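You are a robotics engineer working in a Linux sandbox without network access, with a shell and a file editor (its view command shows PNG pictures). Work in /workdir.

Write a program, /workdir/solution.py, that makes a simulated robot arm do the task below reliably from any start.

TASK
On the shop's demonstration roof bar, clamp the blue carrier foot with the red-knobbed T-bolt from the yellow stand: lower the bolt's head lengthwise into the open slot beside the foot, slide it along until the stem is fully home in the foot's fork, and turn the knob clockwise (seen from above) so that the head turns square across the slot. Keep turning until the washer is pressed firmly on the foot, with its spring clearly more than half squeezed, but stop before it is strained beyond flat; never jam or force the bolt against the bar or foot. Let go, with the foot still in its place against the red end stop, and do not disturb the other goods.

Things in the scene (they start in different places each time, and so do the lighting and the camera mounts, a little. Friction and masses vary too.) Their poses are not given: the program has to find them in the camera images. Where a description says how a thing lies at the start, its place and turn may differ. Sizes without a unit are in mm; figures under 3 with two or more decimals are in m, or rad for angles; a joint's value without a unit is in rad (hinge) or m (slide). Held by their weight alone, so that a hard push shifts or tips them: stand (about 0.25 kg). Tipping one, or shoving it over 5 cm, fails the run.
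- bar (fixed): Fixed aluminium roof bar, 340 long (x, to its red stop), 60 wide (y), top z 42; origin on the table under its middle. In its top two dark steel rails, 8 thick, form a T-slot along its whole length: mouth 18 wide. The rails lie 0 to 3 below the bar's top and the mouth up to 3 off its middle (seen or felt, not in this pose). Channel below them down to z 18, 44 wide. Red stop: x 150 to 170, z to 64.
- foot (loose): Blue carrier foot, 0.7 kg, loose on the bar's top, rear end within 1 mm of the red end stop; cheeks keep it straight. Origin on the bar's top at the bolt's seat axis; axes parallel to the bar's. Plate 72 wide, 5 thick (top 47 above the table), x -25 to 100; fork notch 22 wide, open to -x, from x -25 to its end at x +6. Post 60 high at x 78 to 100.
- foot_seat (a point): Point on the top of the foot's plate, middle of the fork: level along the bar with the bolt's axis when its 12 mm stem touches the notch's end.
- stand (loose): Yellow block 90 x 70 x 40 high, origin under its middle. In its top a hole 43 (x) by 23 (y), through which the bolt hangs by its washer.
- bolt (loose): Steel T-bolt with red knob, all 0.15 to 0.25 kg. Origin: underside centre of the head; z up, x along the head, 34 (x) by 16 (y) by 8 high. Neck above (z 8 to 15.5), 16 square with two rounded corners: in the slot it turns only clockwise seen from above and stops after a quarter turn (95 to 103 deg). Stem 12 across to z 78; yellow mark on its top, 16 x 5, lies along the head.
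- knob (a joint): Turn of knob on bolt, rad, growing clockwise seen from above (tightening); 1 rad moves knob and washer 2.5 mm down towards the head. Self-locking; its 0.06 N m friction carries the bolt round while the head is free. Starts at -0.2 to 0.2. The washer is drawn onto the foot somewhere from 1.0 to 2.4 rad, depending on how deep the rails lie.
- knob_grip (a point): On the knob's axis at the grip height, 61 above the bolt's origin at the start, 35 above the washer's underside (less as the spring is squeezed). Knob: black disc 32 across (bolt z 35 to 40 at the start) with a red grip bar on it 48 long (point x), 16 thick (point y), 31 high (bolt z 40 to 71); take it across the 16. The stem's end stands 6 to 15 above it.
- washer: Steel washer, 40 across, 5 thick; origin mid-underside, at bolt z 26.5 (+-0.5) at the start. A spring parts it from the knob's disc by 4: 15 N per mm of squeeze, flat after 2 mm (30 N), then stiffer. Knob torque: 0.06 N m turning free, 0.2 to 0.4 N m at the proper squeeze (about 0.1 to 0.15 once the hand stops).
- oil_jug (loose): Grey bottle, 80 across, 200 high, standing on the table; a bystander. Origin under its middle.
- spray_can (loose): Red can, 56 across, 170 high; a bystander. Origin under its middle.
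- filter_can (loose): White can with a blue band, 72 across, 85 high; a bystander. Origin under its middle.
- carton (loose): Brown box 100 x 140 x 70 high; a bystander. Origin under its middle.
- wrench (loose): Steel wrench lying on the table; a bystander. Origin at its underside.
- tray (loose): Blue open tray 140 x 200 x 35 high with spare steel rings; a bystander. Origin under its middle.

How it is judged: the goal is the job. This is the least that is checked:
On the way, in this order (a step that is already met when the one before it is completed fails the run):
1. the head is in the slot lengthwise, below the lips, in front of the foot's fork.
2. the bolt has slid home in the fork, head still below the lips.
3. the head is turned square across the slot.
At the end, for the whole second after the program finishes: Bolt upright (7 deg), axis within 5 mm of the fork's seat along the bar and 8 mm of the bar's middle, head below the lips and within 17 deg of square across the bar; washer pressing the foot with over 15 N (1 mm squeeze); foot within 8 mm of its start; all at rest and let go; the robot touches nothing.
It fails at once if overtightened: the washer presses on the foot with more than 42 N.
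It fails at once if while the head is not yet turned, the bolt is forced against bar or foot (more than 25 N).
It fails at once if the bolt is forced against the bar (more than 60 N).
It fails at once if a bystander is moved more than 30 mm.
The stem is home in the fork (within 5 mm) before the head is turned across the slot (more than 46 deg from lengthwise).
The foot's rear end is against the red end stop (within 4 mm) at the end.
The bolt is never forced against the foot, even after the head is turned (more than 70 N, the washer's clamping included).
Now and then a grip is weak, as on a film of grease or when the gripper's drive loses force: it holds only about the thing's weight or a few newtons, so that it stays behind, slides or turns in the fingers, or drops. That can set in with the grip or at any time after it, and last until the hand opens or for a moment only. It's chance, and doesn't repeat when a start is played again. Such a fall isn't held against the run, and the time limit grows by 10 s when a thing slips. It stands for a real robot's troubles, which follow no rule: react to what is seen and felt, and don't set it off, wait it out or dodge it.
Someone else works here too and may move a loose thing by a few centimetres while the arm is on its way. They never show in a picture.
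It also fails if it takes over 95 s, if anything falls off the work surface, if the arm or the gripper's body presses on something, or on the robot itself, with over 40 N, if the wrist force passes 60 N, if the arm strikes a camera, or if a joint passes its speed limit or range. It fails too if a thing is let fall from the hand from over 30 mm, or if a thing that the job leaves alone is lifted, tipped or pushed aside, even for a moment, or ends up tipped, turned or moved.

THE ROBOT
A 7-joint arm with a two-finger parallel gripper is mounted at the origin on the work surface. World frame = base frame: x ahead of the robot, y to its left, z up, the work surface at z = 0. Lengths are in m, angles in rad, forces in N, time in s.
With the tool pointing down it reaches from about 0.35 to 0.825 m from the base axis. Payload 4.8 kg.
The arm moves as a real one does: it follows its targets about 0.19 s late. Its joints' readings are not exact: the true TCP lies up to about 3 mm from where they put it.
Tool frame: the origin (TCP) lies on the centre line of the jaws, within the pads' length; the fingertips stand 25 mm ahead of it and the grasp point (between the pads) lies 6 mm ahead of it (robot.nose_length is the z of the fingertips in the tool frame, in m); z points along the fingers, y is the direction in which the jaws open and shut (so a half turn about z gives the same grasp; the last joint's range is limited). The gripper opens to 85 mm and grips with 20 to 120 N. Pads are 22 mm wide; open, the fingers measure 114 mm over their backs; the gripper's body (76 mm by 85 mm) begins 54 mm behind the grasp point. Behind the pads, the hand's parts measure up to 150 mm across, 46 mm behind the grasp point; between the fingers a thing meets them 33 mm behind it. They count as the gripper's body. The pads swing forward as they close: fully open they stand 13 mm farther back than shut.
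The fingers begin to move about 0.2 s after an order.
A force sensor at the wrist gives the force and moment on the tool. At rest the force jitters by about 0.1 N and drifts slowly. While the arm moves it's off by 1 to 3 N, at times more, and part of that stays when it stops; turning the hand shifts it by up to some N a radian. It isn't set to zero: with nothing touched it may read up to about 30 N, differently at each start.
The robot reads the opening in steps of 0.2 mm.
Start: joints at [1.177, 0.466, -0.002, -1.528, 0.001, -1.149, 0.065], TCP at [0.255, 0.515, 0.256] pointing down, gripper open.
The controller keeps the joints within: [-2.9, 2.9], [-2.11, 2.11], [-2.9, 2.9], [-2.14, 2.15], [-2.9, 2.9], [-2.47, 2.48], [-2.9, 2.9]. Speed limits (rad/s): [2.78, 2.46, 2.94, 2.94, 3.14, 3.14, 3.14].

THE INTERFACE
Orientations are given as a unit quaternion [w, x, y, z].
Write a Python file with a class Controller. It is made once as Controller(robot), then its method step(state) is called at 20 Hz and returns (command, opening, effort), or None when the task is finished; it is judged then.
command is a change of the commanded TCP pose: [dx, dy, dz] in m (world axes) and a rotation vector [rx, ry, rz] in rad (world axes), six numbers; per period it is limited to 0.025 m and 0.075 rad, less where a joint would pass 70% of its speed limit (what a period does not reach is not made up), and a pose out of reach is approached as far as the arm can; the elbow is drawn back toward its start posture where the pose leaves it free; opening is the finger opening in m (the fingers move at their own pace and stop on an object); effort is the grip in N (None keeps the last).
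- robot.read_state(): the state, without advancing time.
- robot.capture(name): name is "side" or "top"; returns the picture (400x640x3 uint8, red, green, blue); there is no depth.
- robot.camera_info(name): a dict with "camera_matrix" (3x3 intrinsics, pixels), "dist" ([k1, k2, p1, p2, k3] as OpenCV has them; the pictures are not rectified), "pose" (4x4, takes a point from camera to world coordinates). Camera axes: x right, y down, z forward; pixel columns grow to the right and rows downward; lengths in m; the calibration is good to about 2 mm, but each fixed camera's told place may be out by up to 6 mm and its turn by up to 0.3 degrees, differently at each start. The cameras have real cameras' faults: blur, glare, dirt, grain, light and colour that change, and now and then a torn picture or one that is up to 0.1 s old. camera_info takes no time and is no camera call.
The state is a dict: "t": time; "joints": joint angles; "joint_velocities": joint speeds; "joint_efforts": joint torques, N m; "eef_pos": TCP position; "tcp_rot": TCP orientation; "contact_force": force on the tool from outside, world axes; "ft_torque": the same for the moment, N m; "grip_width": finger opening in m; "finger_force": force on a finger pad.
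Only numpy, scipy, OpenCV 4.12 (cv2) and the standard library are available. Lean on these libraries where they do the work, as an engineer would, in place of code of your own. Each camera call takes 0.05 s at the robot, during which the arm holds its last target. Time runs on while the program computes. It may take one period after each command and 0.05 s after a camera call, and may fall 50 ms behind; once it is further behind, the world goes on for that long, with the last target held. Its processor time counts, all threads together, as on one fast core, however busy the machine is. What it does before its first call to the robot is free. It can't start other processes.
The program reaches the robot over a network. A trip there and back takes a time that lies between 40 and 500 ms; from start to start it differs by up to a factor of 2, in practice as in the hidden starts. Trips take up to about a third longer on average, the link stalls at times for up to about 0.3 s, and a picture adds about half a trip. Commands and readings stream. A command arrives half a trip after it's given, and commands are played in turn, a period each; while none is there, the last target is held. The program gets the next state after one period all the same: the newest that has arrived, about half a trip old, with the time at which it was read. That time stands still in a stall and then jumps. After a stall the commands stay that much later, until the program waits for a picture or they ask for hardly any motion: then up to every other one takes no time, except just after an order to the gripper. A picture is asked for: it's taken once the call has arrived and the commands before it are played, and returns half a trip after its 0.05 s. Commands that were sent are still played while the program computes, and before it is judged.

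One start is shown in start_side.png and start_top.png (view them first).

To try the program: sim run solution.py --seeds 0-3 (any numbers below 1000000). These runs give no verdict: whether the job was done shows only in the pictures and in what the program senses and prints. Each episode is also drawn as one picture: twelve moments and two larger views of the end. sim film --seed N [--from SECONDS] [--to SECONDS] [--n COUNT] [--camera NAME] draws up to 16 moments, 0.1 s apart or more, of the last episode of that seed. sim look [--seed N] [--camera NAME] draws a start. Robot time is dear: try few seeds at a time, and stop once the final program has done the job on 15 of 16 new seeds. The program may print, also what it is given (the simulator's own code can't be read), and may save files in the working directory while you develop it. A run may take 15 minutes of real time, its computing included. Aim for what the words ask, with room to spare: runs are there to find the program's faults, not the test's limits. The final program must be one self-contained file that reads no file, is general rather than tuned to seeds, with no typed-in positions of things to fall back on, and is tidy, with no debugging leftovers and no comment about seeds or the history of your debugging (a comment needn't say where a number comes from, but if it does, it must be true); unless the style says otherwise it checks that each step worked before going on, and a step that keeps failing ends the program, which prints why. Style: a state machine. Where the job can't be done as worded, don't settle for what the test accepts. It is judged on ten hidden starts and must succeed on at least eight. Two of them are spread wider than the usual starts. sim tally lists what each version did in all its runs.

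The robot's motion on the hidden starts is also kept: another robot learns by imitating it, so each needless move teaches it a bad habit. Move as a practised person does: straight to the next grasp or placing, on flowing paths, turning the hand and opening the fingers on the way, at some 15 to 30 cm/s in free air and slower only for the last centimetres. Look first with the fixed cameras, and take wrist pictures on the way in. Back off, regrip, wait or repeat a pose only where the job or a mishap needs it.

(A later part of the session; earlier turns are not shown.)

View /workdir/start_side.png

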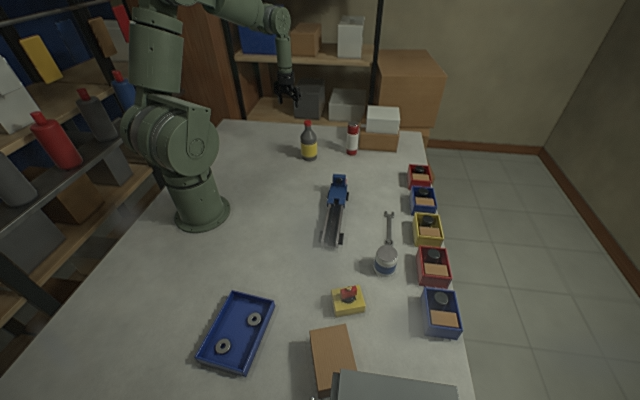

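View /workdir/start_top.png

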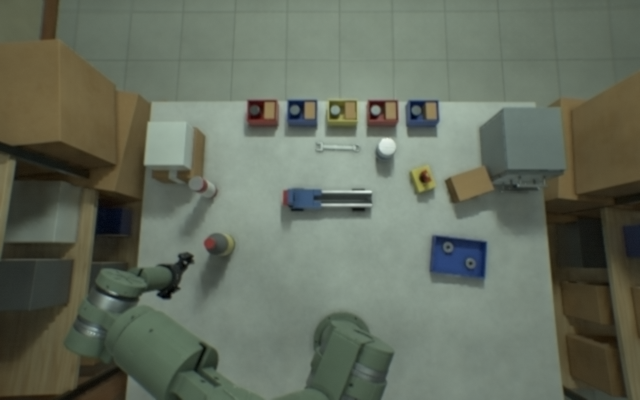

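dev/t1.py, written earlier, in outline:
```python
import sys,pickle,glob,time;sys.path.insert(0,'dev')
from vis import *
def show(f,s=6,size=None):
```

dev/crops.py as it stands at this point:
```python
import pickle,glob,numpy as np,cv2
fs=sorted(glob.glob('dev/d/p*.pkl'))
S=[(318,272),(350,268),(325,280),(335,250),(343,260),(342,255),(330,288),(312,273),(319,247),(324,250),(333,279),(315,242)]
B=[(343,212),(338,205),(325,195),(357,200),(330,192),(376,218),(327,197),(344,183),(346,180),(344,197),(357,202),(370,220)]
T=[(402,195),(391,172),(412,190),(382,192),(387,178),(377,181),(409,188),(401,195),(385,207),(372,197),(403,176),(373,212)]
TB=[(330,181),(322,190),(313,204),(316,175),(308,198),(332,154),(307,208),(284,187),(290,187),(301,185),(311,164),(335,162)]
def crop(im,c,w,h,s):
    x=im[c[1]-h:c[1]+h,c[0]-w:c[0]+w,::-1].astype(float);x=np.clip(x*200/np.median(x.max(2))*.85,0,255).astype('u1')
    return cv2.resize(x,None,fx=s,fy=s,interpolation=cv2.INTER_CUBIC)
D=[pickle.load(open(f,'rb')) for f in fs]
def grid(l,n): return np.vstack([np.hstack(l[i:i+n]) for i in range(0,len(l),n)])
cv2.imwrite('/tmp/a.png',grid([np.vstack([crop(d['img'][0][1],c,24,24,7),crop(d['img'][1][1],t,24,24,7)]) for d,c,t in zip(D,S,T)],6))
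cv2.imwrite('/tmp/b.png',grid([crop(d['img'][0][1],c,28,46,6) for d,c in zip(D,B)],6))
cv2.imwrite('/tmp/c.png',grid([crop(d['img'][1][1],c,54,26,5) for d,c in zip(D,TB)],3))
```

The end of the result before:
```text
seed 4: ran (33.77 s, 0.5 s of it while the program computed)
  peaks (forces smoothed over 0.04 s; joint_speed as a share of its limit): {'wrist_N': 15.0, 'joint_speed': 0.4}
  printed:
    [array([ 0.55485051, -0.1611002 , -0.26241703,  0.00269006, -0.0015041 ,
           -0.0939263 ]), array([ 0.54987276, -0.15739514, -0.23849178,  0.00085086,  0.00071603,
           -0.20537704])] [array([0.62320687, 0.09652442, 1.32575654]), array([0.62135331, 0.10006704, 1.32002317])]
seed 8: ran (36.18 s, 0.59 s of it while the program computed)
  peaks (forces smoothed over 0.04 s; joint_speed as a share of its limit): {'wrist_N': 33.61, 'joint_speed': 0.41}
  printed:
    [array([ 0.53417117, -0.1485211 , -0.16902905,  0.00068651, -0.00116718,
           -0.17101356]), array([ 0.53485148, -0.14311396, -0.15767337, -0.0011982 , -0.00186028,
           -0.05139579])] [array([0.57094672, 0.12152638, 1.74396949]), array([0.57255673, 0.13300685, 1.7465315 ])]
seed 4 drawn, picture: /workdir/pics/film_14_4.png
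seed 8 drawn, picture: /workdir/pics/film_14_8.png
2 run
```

```bash
cd /workdir; cat > dev/plot.py <<'E'
import cv2,numpy as np
from scipy.spatial.transform import Rotation
COL=[(0,0,220),(0,160,0),(220,0,0),(0,150,200),(150,0,150)]
def panel(t,Y,name,tags=None,W=1800,H=190):
    Y=np.asarray(Y,float).reshape(len(t),-1);im=np.full((H,W,3),255,'u1');lo,hi=Y.min(),Y.max()+1e-9
    X=lambda v:60+(v-t[0])/(t[-1]-t[0])*(W-70);V=lambda v:H-14-(v-lo)/(hi-lo)*(H-28)
    st=10**np.floor(np.log10((hi-lo)/3));st*=1 if (hi-lo)/st<7 else 2 if (hi-lo)/st<14 else 5
    for v in np.arange(np.ceil(lo/st)*st,hi,st):
        cv2.line(im,(60,int(V(v))),(W,int(V(v))),(225,)*3);cv2.putText(im,'%.4g'%round(v,6),(2,int(V(v))+4),0,.4,(0,0,0))
    for v in range(int(t[0])+1,int(t[-1])+1):
        cv2.line(im,(int(X(v)),0),(int(X(v)),H),(235,)*3);cv2.putText(im,str(v),(int(X(v)),H-2),0,.4,(0,0,0))
    if tags:
        for i in range(len(t)):
            if i==0 or tags[i]!=tags[i-1]:
                cv2.line(im,(int(X(t[i])),0),(int(X(t[i])),H),(120,)*3);cv2.putText(im,tags[i],(int(X(t[i]))+2,26),0,.4,(90,90,90))
    for j in range(Y.shape[1]): cv2.polylines(im,[np.c_[X(t)*16,V(Y[:,j])*16].astype('i4')],False,COL[j],1,cv2.LINE_AA,4)
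    cv2.putText(im,name,(65,12),0,.5,(0,0,0));return im
E
cat > dev/t3.py <<'E'
import sys,pickle,glob;sys.path.insert(0,'dev')
from plot import *
from t1 import grid,Camera
out=[];P=[]
for fn in sorted(glob.glob('dev/d/e*.pkl')):
    d=pickle.load(open(fn,'rb'));L=d['log'];g=lambda k:np.array([l[k] for l in L]);t=g('t');tags=list(g('tag'))
    i=tags.index('press');F=g('contact_force');M=g('ft_torque');e=(g('eef_pos')-g('cp'))*1e3
    out.append([panel(t,F-F[0],'F',tags),panel(t,M-M[0],'M',tags),panel(t,np.c_[g('grip_width')*1e3,g('finger_force')],'w',tags),panel(t[i:],(F-F[i])[i:],'F',tags[i:]),panel(t[i:],(M-M[i])[i:],'M',tags[i:]),panel(t[i:-40],np.c_[g('eef_pos')[:,2],g('cp')[:,2]][i:-40]*1e3,'z',tags[i:]),panel(t,e.clip(-3,3),'err',tags)])
    cam=Camera(d['info']['side'],.5)
    for a,b,st,tag in d['pics'][1:]:
        u,v=cam.project(st['eef_pos']).astype(int)
        P.append(cv2.resize((a[v-50:v+45,u-30:u+30,::-1]*(150/np.median(a[200:300,200:300]))).clip(0,255).astype('u1'),None,fx=5,fy=5,interpolation=cv2.INTER_CUBIC))
    print(d['pics'][7][2])
cv2.imwrite('/tmp/a.png',np.vstack(out[0]));cv2.imwrite('/tmp/b.png',np.vstack(out[1]));cv2.imwrite('/tmp/c.png',grid(P,8))
E
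python3 dev/t3.py
```

View /tmp/a.png

View /tmp/b.png

View /tmp/c.png

```text
{'t': 17.1, 'joints': array([-0.2,  0.7, -0.1, -1.7,  0.1, -0.8,  0.1]), 'joint_velocities': array([-0., -0.,  0., -0., -0.,  0.,  0.]), 'joint_efforts': array([ -23.4, -115.5,    2.6,   -2.3,   -9.7,    5.8,    0.7]), 'eef_pos': array([ 0.6, -0.2,  0.1]), 'tcp_rot': array([-0. ,  1. , -0.2,  0. ]), 'contact_force': array([-5.6,  6.6,  2.9]), 'ft_torque': array([ 1.1, -0.1, -0. ]), 'finger_force': 60.71297764778137, 'grip_width': 0.014952}
{'t': 18.1917, 'joints': array([-0.1,  0.7, -0.1, -1.7,  0.1, -0.8,  0.1]), 'joint_velocities': array([-0., -0.,  0., -0.,  0., -0.,  0.]), 'joint_efforts': array([ -21.2, -117.1,    4.8,   -1.1,   -8.8,    5.8,    0.7]), 'eef_pos': array([ 0.5, -0.1,  0.1]), 'tcp_rot': array([ 0. ,  1. , -0.2,  0. ]), 'contact_force': array([-1. ,  4.6,  2.8]), 'ft_torque': array([ 0.3,  0.1, -0. ]), 'finger_force': 60.42938232421875, 'grip_width': 0.014952}
```

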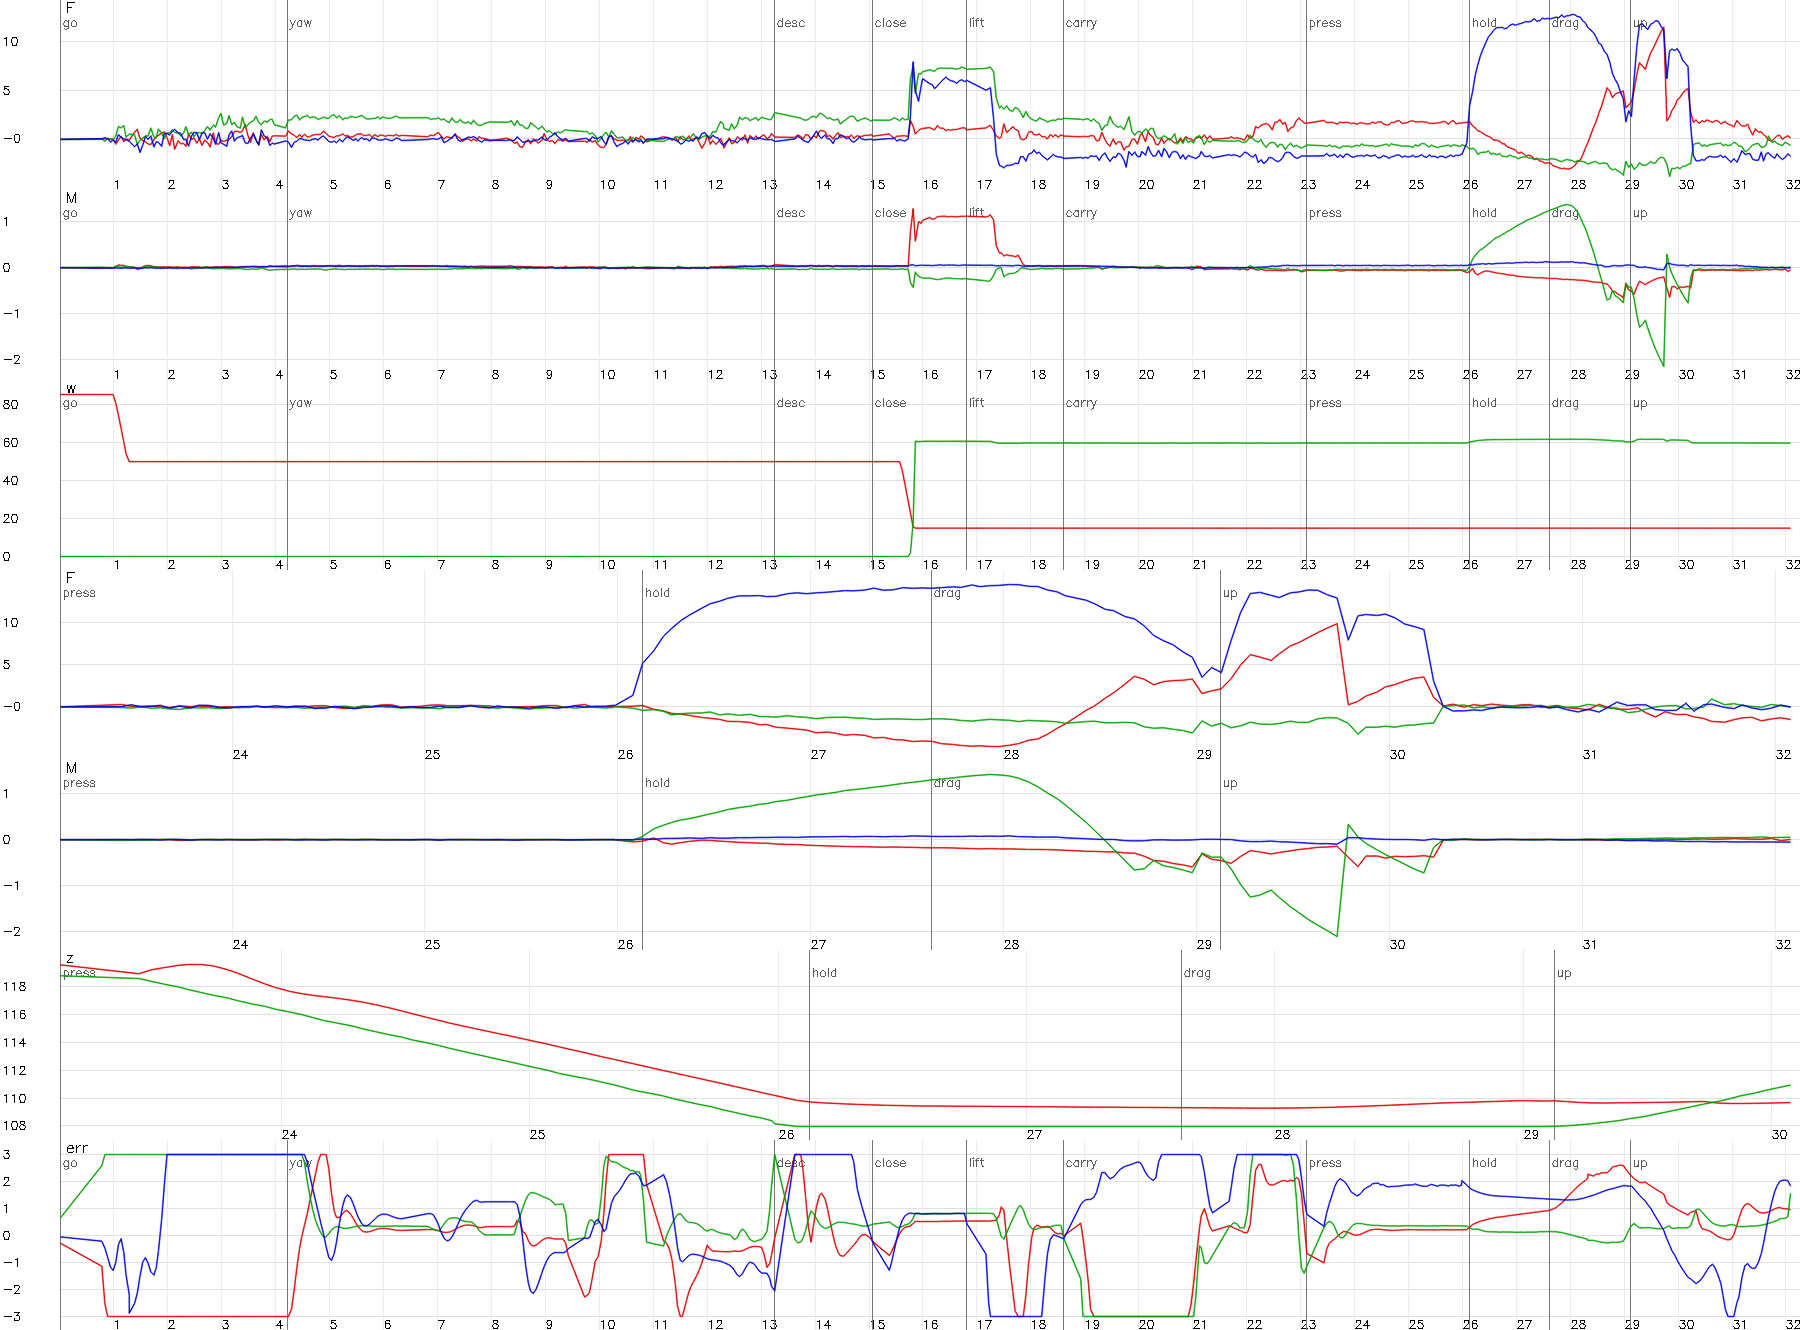

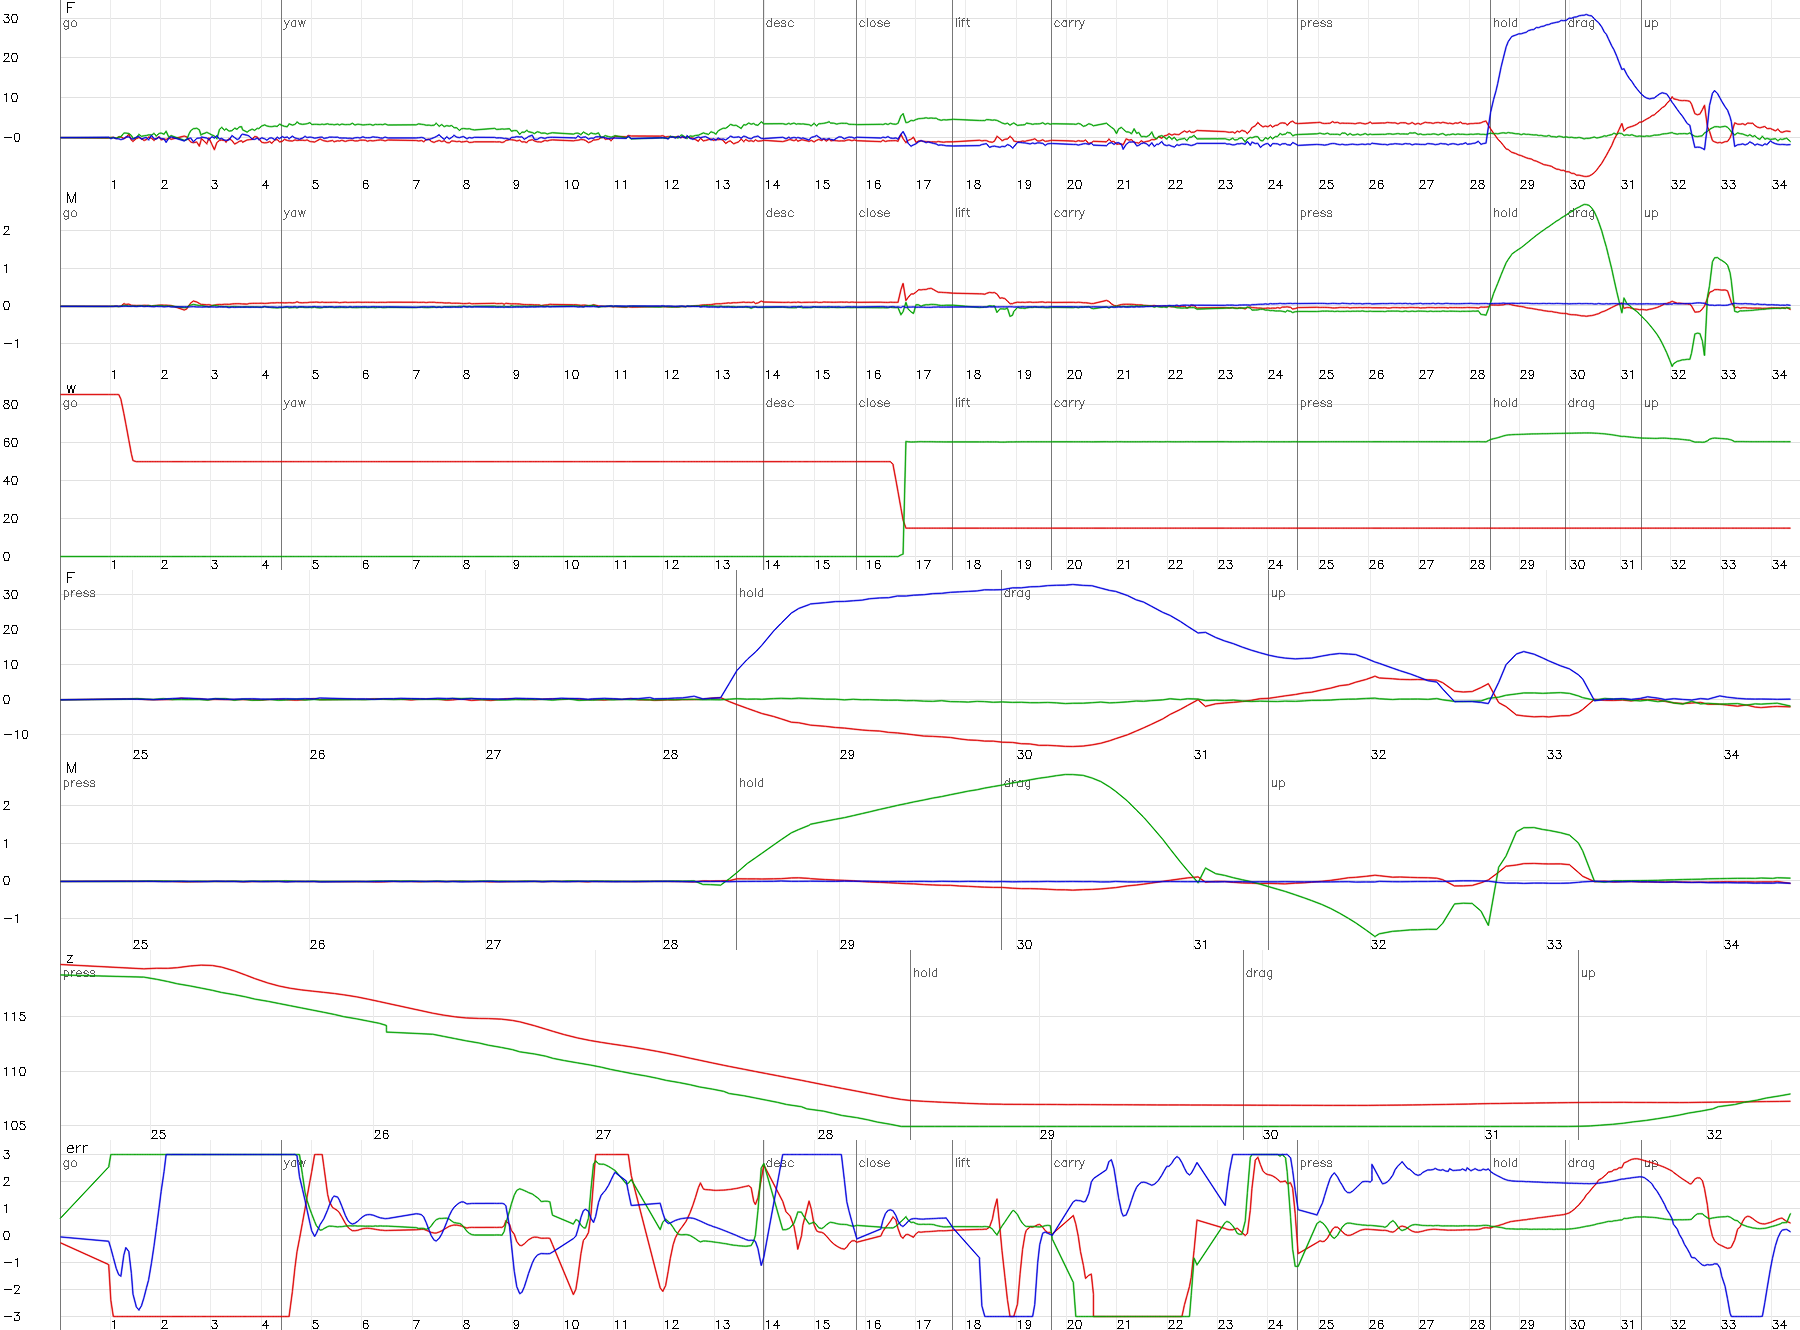

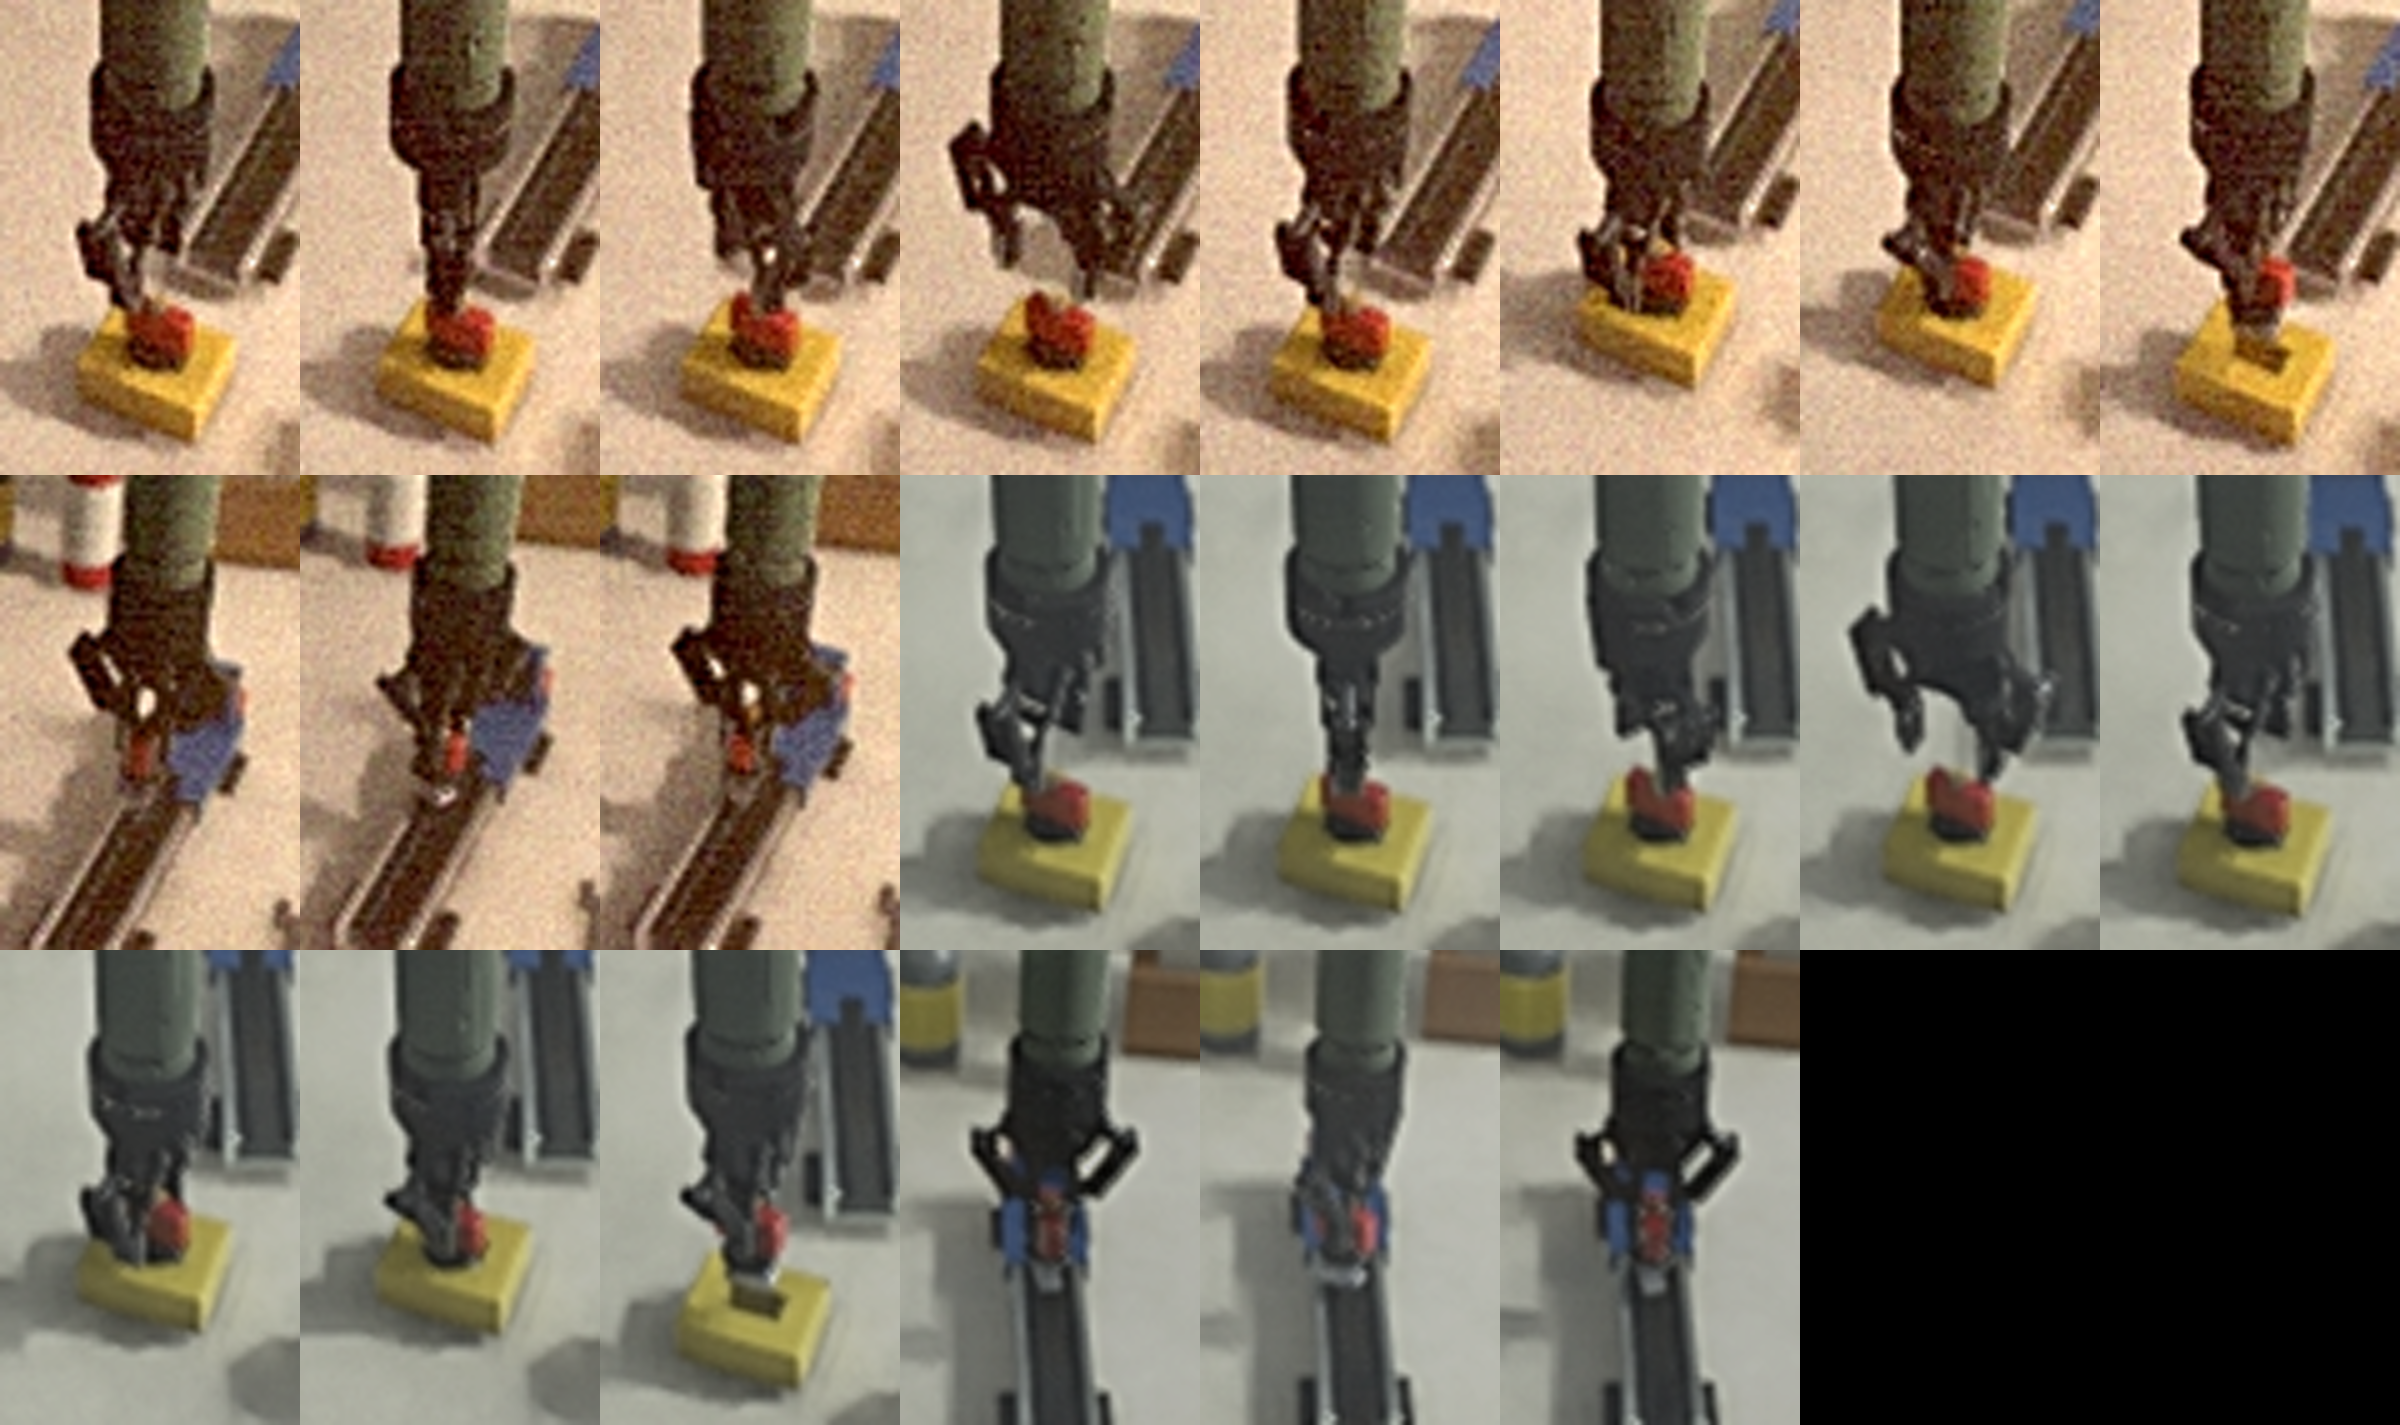

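```bash
cd /workdir; cat >> dev/vis.py <<'E'


def link(a, b, thick, wide, side):
    """Finger link from a to b (y, z in the tool frame, mm)."""
    a, b = np.array(a, float), np.array(b, float)
    along = (b - a) / np.linalg.norm(b - a) * thick / 2
    across = np.array([-along[1], along[0]])
    outline = [a - along / 2 - across, b + along / 2 - across, b + along / 2 + across, a - along / 2 + across]
    return Solid("hand", *[[(x, side * y, z) for y, z in outline] for x in (-wide / 2, wide / 2)])


def hand_parts(width, P=(37.5,-152,-105,30,42,-70,31,12,20,38,14,22,12)):
    """The two fingers (-y, +y) at an opening and the body, in the tool frame."""
    r,z0,z1,bx,by,z2,wr,t1,w1,w2,t2,w3,t3=P
    y = width / MM / 2 - 5.7
    z = np.sqrt(57.5 ** 2 - y ** 2)
    turn = np.arctan2(z, y) - np.arctan2(44, 37)
    knuckle = np.array([30.6, -82.7]) + 31.7 * np.array([np.cos(turn - 0.12), np.sin(turn - 0.12)])
    inner = np.array([13.2 + y, -76.7 + z])
    outer = inner + (18, -6.5)
    fingers = [[link(inner + (-1, 10), inner + (-1, 41.5), 13, 22, side),
                link(outer, inner + (2, 10), t2, w3, side), link((13.2, -76.7), inner, t3, w2, side),
                link(knuckle, outer, t1, w1, side), link((30.6, -82.7), knuckle, t1, w1, side)] for side in (-1, 1)]
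    body = [box("hand", -bx, bx, -by, by, z1, z2), disc("hand", r, z0, z1, 14), disc("wrist", wr, z0-50, z0, 14)]
    return fingers, body


def tool_frame(state):
    return frame(state["eef_pos"], rot=Rotation.from_quat(state["tcp_rot"], scalar_first=True).as_matrix())
E
cat > dev/t4.py <<'E'
import sys,pickle,glob,time;sys.path.insert(0,'dev')
from t1 import *
import functools
P0=np.array((37.5,-152,-105,30,42,-70,31,12,20,38,14,22,12))
R=[];A=[]
for fn in sorted(glob.glob('dev/d/e*.pkl')):
    d=pickle.load(open(fn,'rb'));cam=Camera(d['info']['side'],.5)
    for a,b,st,tag in d['pics'][1:]:
        T=tool_frame(st)
        @functools.cache
        def parts(P):
            f,b=hand_parts(st['grip_width'],P);return f[0]+f[1]+b
        def mk(x):
            return placed(frame((x[0],x[1],0))@T,parts(tuple(x[2:]) if len(x)>2 else tuple(P0)))
        f=Fit(cam,a,mk,[0,0],[.001,.001])
        g=Fit(cam,a,mk,np.r_[f.x,P0],[.001,.001]+[1.5]*13,spread=np.r_[1,1,[2]*13],rounds=8)
        print(tag,f.x*1e3,g.x[:2]*1e3,g.x[2:]);R.append(g.x[2:]);A.append(show(g,3))
print(np.median(R,0));cv2.imwrite('/tmp/a.png',grid(A,4))
E
OMP_NUM_THREADS=1 python3 dev/t4.py
```

View /tmp/a.png

```text
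yaw [-4.6  0.2] [-4.9  1.6] [  35.3 -149.9  -98.7   13.1   31.9  -63.5   29.9   14.6   21.    35.3   14.1   23.5   12.3]
yaw [-3.2 -0.5] [-5.1  0.4] [  35.2 -147.4 -100.7   17.7   35.2  -75.5   28.9   11.2   19.9   33.8   14.    23.3    9.4]
yaw [-2.  -1.7] [-3.8 -4.4] [  35.  -150.8 -100.6   18.8   45.7  -66.6   28.9    9.4   22.7   30.9   17.2   15.8    4.9]
yaw [-2. -5.] [-3.  -6.1] [  35.  -151.7 -100.    19.6   43.2  -64.2   29.    11.7   20.6   28.8   18.1   23.8   10.7]
yaw [-4.5 -1.5] [-5.7  1.1] [  35.4 -146.   -98.5   13.2   31.2  -61.1   29.7   14.4   21.    36.3   12.9   22.2   12.7]
desc [-2.9 -1.1] [-4.6  0.8] [  35.3 -148.3 -100.2   16.8   31.4  -64.3   29.2   13.4   21.    36.4   14.4   22.7   11.7]
close [-2.4 -3. ] [-4.5 -3.7] [  35.2 -150.3  -93.7   23.6   22.7  -80.1   29.1   10.5   17.1   32.8   10.    19.6   10.4]
lift [-2.1 -4.2] [-3.3 -7.7] [  35.3 -153.9 -106.3   13.1   32.4  -70.    29.     6.5   21.4   38.6    6.7   22.5   17.1]
carry [-3.5 -6.7] [-3.2 -7.1] [  36.4 -156.4  -96.1   15.8   38.   -57.4   31.6   14.3   18.6   29.3   10.7   20.    17.4]
carry [-4.7 -8.6] [ -4.7 -11.2] [  35.8 -153.2 -105.9   18.4   28.5  -67.4   28.8   11.7   19.5   35.2   15.9   18.8   11.6]
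up [-2.6 -2.6] [-2.2 -1. ] [  36.8 -157.   -94.    18.3   39.6  -61.6   31.8   14.8   20.3   30.8   13.9   22.8   10.9]
yaw [-1.5 -5. ] [-1.8 -4.6] [  36.  -151.5 -101.2   12.9   32.4  -56.9   30.5   12.3   24.3   32.5   15.1   19.1   11.1]
yaw [-1.3 -4.5] [-2.7 -6.5] [  34.8 -151.5 -103.4   17.6   37.1  -79.3   29.5   13.    17.1   31.3   15.8   25.     1.3]
yaw [ 0.9 -3.5] [ 0.5 -5.9] [  37.  -157.4  -98.6   20.3   50.8  -73.1   31.4   10.2   29.3   29.5   25.3   21.2   10.8]
yaw [-0.7 -7.3] [-0.9 -7.9] [  36.1 -153.  -106.5   21.6   46.3  -61.6   30.     9.9   27.4   37.8    8.4   24.5    8.6]
yaw [ 0.2 -4.3] [ 0.9 -3.8] [  36.6 -155.4 -100.6   12.6   33.4  -61.7   31.6   13.7   24.4   29.6   12.8   17.3    7.6]
desc [-2.1 -4.7] [-3.4 -2.1] [  36.  -144.8  -84.7   20.3   29.3  -77.3   29.5   19.3   16.6   36.1   15.    23.7   12.9]
close [-0.8 -6.5] [ -0.7 -16.5] [  35.2 -158.5  -95.1   26.5   20.   -78.9   28.6   -0.1   22.3   35.9    7.1   19.3   18.9]
lift [ 0.4 -9.7] [  1.6 -18.6] [  36.3 -162.9 -105.8   24.1   18.6  -80.1   30.7    1.1   24.8   43.9    5.1   17.8   16.3]
carry [-3.3 -5.1] [-2.6 -8.8] [  35.2 -154.2 -106.8   26.2   33.7  -74.1   29.    14.8    8.4   34.8   14.6   19.2   11.7]
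carry [-2.3  0.8] [-3.2 -6.5] [  36.1 -158.3 -102.4   16.7   32.8  -68.8   31.8   12.7   21.1   35.2   16.7   20.     7.7]
up [-1.7 -3.6] [-1.3 -8.2] [  34.7 -149.3 -108.    29.7   33.5  -73.9   28.5   12.7   11.2   36.8   13.1   18.4   16.3]
[  35.4 -152.3 -100.6   18.3   33.1  -68.1   29.5   12.5   21.    35.    14.1   20.6   11.4]
```

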